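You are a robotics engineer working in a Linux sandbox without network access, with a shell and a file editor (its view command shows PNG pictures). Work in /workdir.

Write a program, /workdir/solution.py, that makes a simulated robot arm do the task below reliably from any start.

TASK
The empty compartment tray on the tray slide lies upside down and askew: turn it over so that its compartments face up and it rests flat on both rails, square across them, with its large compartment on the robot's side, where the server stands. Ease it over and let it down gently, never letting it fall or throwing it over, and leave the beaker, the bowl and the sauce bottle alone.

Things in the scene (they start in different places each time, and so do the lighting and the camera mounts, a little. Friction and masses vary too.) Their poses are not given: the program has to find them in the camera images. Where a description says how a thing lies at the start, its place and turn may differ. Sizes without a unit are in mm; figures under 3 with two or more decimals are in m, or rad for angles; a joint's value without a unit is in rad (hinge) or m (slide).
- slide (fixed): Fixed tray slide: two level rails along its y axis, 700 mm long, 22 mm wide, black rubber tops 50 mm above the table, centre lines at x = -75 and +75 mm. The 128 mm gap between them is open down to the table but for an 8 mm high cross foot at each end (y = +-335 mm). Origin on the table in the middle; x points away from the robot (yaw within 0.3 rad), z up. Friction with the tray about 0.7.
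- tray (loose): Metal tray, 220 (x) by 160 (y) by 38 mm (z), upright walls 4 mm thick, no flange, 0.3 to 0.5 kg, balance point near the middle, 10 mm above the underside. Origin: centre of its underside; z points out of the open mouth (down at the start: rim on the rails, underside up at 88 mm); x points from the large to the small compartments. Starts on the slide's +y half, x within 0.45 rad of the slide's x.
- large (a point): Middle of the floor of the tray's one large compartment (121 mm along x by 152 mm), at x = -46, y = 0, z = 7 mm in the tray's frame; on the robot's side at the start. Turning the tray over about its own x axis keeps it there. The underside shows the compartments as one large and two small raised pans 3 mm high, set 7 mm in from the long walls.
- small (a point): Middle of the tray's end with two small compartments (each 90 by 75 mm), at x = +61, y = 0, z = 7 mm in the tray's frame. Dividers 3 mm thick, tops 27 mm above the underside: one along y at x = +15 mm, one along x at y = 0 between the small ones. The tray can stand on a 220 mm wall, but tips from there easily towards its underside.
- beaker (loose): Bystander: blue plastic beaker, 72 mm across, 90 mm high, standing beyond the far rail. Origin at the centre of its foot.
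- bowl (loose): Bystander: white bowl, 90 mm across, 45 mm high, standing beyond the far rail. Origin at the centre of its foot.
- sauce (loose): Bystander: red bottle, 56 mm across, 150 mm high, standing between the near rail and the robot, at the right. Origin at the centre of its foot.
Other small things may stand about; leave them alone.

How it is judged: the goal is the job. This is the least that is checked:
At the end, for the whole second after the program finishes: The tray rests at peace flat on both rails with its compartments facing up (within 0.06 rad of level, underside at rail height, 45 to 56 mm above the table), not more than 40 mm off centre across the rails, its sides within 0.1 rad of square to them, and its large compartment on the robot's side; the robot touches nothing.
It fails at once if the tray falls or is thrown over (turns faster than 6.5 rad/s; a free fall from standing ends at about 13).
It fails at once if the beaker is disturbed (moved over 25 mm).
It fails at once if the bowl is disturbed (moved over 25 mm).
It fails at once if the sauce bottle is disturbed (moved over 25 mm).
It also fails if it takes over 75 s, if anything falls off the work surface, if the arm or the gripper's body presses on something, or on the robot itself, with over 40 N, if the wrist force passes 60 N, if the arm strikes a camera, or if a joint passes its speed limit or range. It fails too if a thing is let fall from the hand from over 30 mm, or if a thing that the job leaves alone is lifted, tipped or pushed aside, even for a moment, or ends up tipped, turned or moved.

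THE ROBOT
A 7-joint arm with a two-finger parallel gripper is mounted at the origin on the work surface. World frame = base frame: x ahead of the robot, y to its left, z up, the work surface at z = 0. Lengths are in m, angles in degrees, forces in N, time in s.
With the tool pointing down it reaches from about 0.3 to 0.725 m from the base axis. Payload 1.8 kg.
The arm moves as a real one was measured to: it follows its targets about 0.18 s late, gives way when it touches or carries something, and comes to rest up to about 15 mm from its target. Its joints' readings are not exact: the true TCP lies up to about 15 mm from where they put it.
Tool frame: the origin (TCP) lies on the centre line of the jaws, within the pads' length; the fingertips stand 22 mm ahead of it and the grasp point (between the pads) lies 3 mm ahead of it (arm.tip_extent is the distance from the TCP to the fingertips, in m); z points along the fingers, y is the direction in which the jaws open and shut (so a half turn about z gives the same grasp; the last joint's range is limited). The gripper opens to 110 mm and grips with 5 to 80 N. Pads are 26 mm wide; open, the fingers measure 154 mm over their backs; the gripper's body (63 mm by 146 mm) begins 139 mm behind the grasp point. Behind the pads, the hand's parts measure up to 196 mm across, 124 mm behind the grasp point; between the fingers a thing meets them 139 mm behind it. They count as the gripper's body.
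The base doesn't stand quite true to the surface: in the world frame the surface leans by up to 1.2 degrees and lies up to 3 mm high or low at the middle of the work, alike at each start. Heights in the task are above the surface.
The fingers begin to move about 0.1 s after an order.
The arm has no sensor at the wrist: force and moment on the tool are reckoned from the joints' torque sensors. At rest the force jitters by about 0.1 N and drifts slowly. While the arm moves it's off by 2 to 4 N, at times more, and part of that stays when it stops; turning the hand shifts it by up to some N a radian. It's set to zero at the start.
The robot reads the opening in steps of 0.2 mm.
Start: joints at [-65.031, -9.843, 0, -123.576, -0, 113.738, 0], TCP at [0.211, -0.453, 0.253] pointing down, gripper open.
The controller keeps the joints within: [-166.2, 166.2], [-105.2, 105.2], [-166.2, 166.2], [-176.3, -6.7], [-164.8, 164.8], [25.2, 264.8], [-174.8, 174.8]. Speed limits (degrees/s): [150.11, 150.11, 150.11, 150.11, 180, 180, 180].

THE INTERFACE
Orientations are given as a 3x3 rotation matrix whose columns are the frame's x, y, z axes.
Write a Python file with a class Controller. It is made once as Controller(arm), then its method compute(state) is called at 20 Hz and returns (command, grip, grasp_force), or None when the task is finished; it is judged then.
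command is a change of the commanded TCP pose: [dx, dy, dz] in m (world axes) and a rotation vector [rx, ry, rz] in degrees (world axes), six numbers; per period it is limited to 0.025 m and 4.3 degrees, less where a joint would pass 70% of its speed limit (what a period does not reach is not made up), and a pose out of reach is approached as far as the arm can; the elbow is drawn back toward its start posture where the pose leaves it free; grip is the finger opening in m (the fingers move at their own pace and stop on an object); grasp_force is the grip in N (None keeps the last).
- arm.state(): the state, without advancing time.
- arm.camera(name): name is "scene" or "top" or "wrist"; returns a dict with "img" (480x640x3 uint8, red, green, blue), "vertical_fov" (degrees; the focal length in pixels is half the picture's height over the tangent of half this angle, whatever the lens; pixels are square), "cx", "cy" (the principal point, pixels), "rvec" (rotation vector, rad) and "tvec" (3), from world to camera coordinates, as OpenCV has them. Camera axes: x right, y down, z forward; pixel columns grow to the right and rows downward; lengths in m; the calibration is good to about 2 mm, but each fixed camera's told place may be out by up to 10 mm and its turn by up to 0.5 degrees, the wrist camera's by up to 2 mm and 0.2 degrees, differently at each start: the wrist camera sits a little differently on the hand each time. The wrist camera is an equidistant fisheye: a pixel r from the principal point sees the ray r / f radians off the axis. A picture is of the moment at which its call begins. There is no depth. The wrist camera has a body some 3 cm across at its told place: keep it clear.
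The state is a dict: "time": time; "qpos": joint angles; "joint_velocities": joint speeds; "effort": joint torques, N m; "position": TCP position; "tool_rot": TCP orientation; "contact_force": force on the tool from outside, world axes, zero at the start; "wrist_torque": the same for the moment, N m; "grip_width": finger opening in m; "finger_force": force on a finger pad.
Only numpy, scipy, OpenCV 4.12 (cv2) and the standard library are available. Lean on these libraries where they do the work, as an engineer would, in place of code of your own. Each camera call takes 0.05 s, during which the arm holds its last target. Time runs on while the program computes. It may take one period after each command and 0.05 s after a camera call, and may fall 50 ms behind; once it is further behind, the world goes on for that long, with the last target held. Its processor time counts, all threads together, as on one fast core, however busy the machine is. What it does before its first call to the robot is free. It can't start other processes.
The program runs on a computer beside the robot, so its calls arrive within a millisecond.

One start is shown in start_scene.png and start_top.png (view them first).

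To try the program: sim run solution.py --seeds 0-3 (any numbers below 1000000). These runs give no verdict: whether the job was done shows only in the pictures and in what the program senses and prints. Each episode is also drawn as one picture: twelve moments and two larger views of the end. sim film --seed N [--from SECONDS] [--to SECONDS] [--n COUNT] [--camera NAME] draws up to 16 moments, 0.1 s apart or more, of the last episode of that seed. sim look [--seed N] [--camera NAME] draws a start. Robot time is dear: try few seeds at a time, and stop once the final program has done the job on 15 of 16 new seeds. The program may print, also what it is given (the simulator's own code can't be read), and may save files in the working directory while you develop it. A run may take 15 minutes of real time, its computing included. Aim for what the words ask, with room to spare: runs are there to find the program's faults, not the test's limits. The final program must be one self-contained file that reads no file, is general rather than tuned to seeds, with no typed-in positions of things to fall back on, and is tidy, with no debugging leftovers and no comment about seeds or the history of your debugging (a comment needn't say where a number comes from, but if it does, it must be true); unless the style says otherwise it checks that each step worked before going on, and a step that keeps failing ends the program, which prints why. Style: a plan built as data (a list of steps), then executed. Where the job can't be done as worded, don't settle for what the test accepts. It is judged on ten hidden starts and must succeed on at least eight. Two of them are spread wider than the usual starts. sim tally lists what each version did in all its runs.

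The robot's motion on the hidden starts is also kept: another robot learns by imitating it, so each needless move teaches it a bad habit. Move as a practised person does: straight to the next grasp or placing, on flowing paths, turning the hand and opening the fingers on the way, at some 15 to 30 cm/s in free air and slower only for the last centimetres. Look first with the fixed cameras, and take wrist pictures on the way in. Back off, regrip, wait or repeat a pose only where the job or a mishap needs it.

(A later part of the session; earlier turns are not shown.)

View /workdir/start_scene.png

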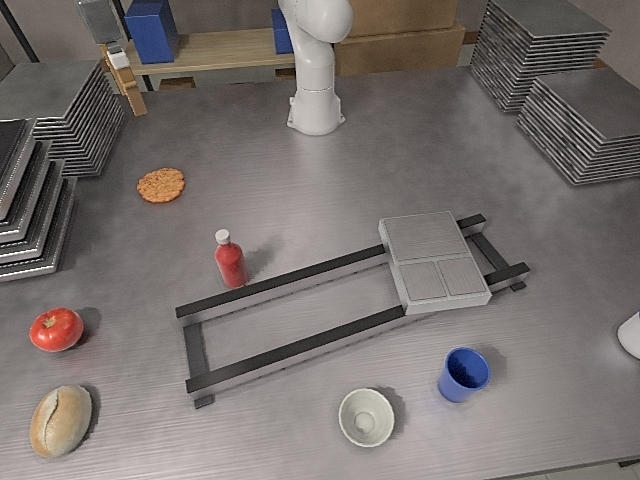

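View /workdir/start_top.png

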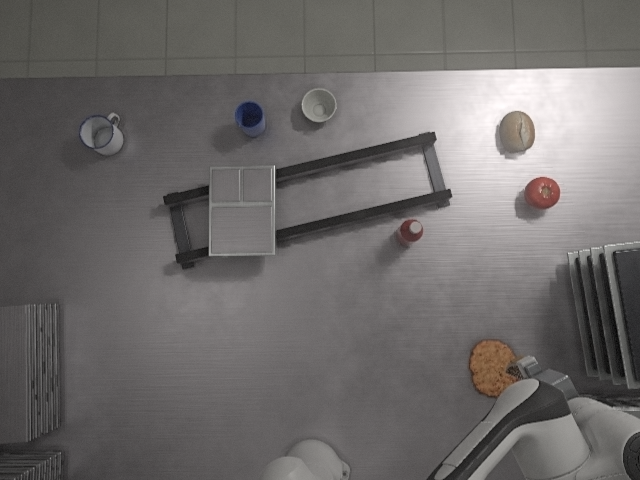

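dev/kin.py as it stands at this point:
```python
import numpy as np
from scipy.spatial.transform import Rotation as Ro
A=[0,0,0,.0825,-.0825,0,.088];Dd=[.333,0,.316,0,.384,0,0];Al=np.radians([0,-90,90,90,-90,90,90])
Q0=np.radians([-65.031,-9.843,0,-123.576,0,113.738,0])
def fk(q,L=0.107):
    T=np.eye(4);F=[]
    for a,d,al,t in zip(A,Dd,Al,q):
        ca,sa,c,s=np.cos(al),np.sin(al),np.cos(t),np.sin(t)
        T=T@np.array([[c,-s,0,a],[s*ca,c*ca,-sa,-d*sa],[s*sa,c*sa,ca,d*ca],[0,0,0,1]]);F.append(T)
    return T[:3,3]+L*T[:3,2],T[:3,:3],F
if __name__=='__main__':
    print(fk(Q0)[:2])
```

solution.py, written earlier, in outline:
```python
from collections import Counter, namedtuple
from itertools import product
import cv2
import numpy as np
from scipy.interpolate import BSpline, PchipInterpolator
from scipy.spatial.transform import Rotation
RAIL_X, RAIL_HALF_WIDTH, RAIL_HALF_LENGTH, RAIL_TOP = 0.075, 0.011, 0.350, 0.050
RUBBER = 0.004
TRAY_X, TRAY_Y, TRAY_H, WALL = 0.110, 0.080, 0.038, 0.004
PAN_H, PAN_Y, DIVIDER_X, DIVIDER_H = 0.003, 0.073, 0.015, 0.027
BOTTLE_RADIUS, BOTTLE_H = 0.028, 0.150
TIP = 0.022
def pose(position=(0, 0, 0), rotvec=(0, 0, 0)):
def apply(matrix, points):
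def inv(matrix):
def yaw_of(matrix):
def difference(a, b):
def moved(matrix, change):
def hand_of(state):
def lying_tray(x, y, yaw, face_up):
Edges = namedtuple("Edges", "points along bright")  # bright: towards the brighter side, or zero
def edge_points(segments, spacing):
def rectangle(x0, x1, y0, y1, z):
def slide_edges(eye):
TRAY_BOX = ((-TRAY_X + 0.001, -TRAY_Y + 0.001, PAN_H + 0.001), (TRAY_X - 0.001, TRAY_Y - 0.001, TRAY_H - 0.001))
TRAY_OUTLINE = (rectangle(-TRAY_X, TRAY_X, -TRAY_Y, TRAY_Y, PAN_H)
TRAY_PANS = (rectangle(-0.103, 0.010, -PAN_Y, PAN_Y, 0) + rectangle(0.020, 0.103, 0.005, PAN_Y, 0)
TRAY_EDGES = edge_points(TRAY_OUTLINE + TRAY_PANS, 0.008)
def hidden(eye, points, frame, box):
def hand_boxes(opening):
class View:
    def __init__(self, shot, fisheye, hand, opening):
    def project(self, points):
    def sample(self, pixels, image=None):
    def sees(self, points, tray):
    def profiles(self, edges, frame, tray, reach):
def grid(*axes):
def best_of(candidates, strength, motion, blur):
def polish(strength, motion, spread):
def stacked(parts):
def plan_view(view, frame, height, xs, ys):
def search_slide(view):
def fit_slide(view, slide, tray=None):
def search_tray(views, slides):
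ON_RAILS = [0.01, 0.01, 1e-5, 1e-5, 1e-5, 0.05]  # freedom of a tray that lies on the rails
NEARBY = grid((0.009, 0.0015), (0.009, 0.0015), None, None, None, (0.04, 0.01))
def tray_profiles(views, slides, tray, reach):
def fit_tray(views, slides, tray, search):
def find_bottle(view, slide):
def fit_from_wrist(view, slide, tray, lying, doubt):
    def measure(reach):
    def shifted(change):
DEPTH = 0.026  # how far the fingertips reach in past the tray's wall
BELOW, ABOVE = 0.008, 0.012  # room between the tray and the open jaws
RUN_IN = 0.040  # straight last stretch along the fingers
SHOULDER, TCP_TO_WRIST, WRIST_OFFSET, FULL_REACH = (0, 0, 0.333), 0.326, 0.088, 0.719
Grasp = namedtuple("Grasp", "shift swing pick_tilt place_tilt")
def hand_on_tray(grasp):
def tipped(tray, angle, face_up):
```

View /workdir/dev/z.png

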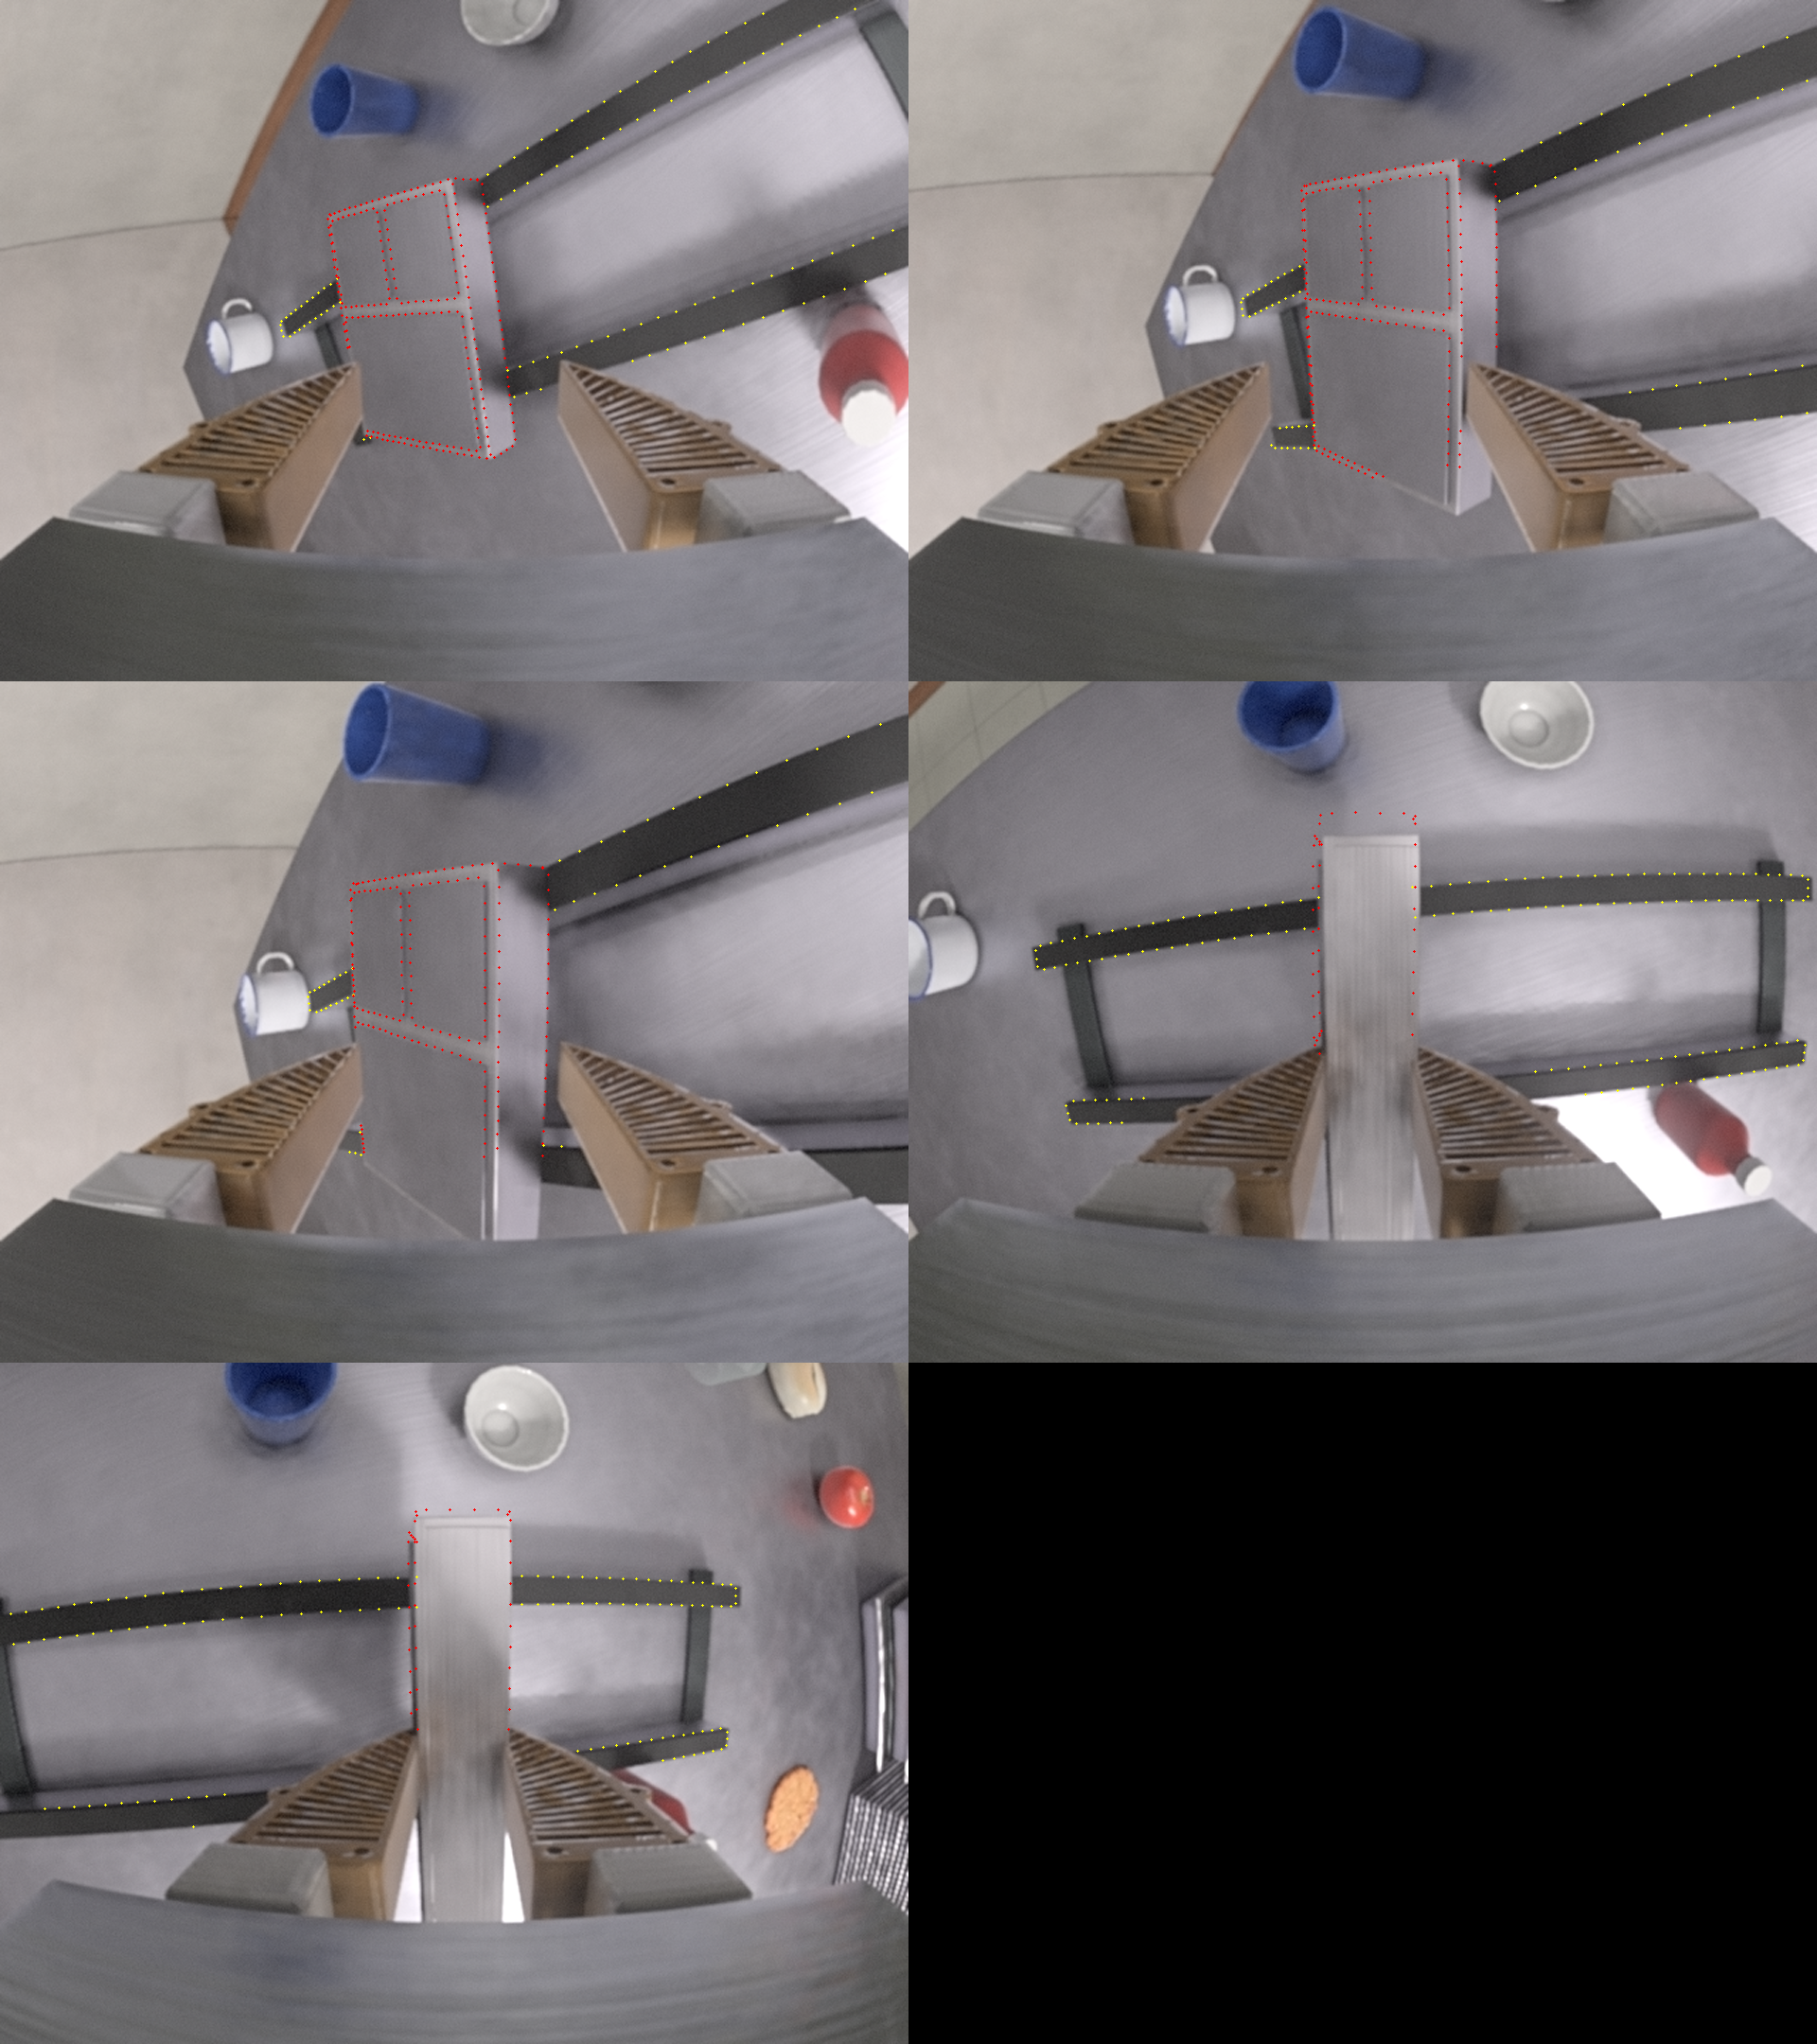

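```bash
cd /workdir; cat > dev/id2.py <<'E'
import sys,pickle;sys.path[:0]=['.','dev']
from solution import *
from kin import fk,Q0
from scipy.optimize import least_squares
np.set_printoptions(precision=3,suppress=True,linewidth=190)
def jac(q):
    p,R,F=fk(q,.326);M=pose(p);M[:3,:3]=R
    return M,np.array([np.r_[np.cross(T[:3,2],p-T[:3,3]),T[:3,2]] for T in F]).T
def ik(q,H,k):
    M,J=jac(q);q=q+(np.eye(7)-np.linalg.pinv(J)@J)@(Q0-q)*k
    for _ in range(3):
        M,J=jac(q);q=q+np.linalg.pinv(J)@difference(H,M)
    return q
def load(key): return pickle.load(open(f'logs/{key}.pkl','rb'))['log']
def qcmd(log,k):
    q=Q0.copy();out=[];off=None
    for l in log:
        if off is None: off=difference(jac(Q0)[0],l['command'])
        q=ik(q,moved(l['command'],off),k);out.append(q)
    return np.array(out)
if __name__=='__main__':
  logs=[load(k) for k in sys.argv[1:]]
  for k in(0.01,.02,.03,.05,.07,.1):
    r=[]
    for log in logs:
        Q=np.radians([l['st']['qpos'] for l in log]);r.append(np.degrees(qcmd(log,k)[:-4]-Q[4:]))
    print(k,np.vstack(r).std(0))
E
python3 dev/id2.py -0.0657 -0.0370
```

```text
0.01 [ 940.886 1547.64  2205.342  250.703 4468.572 2256.229  241.25 ]
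0.02 [127.621  27.572 178.749 195.576  62.042  62.484  94.21 ]
0.03 [152.057  80.936 175.039  83.682 177.709 125.134 134.637]
0.05 [462.805 143.316 223.113  32.51  192.371  88.618 340.709]
0.07 [ 80.334  40.394 104.569  82.306  72.746  22.365  66.342]
0.1 [1150.993  621.237  838.485 1824.508  714.16   349.322  284.46 ]
```

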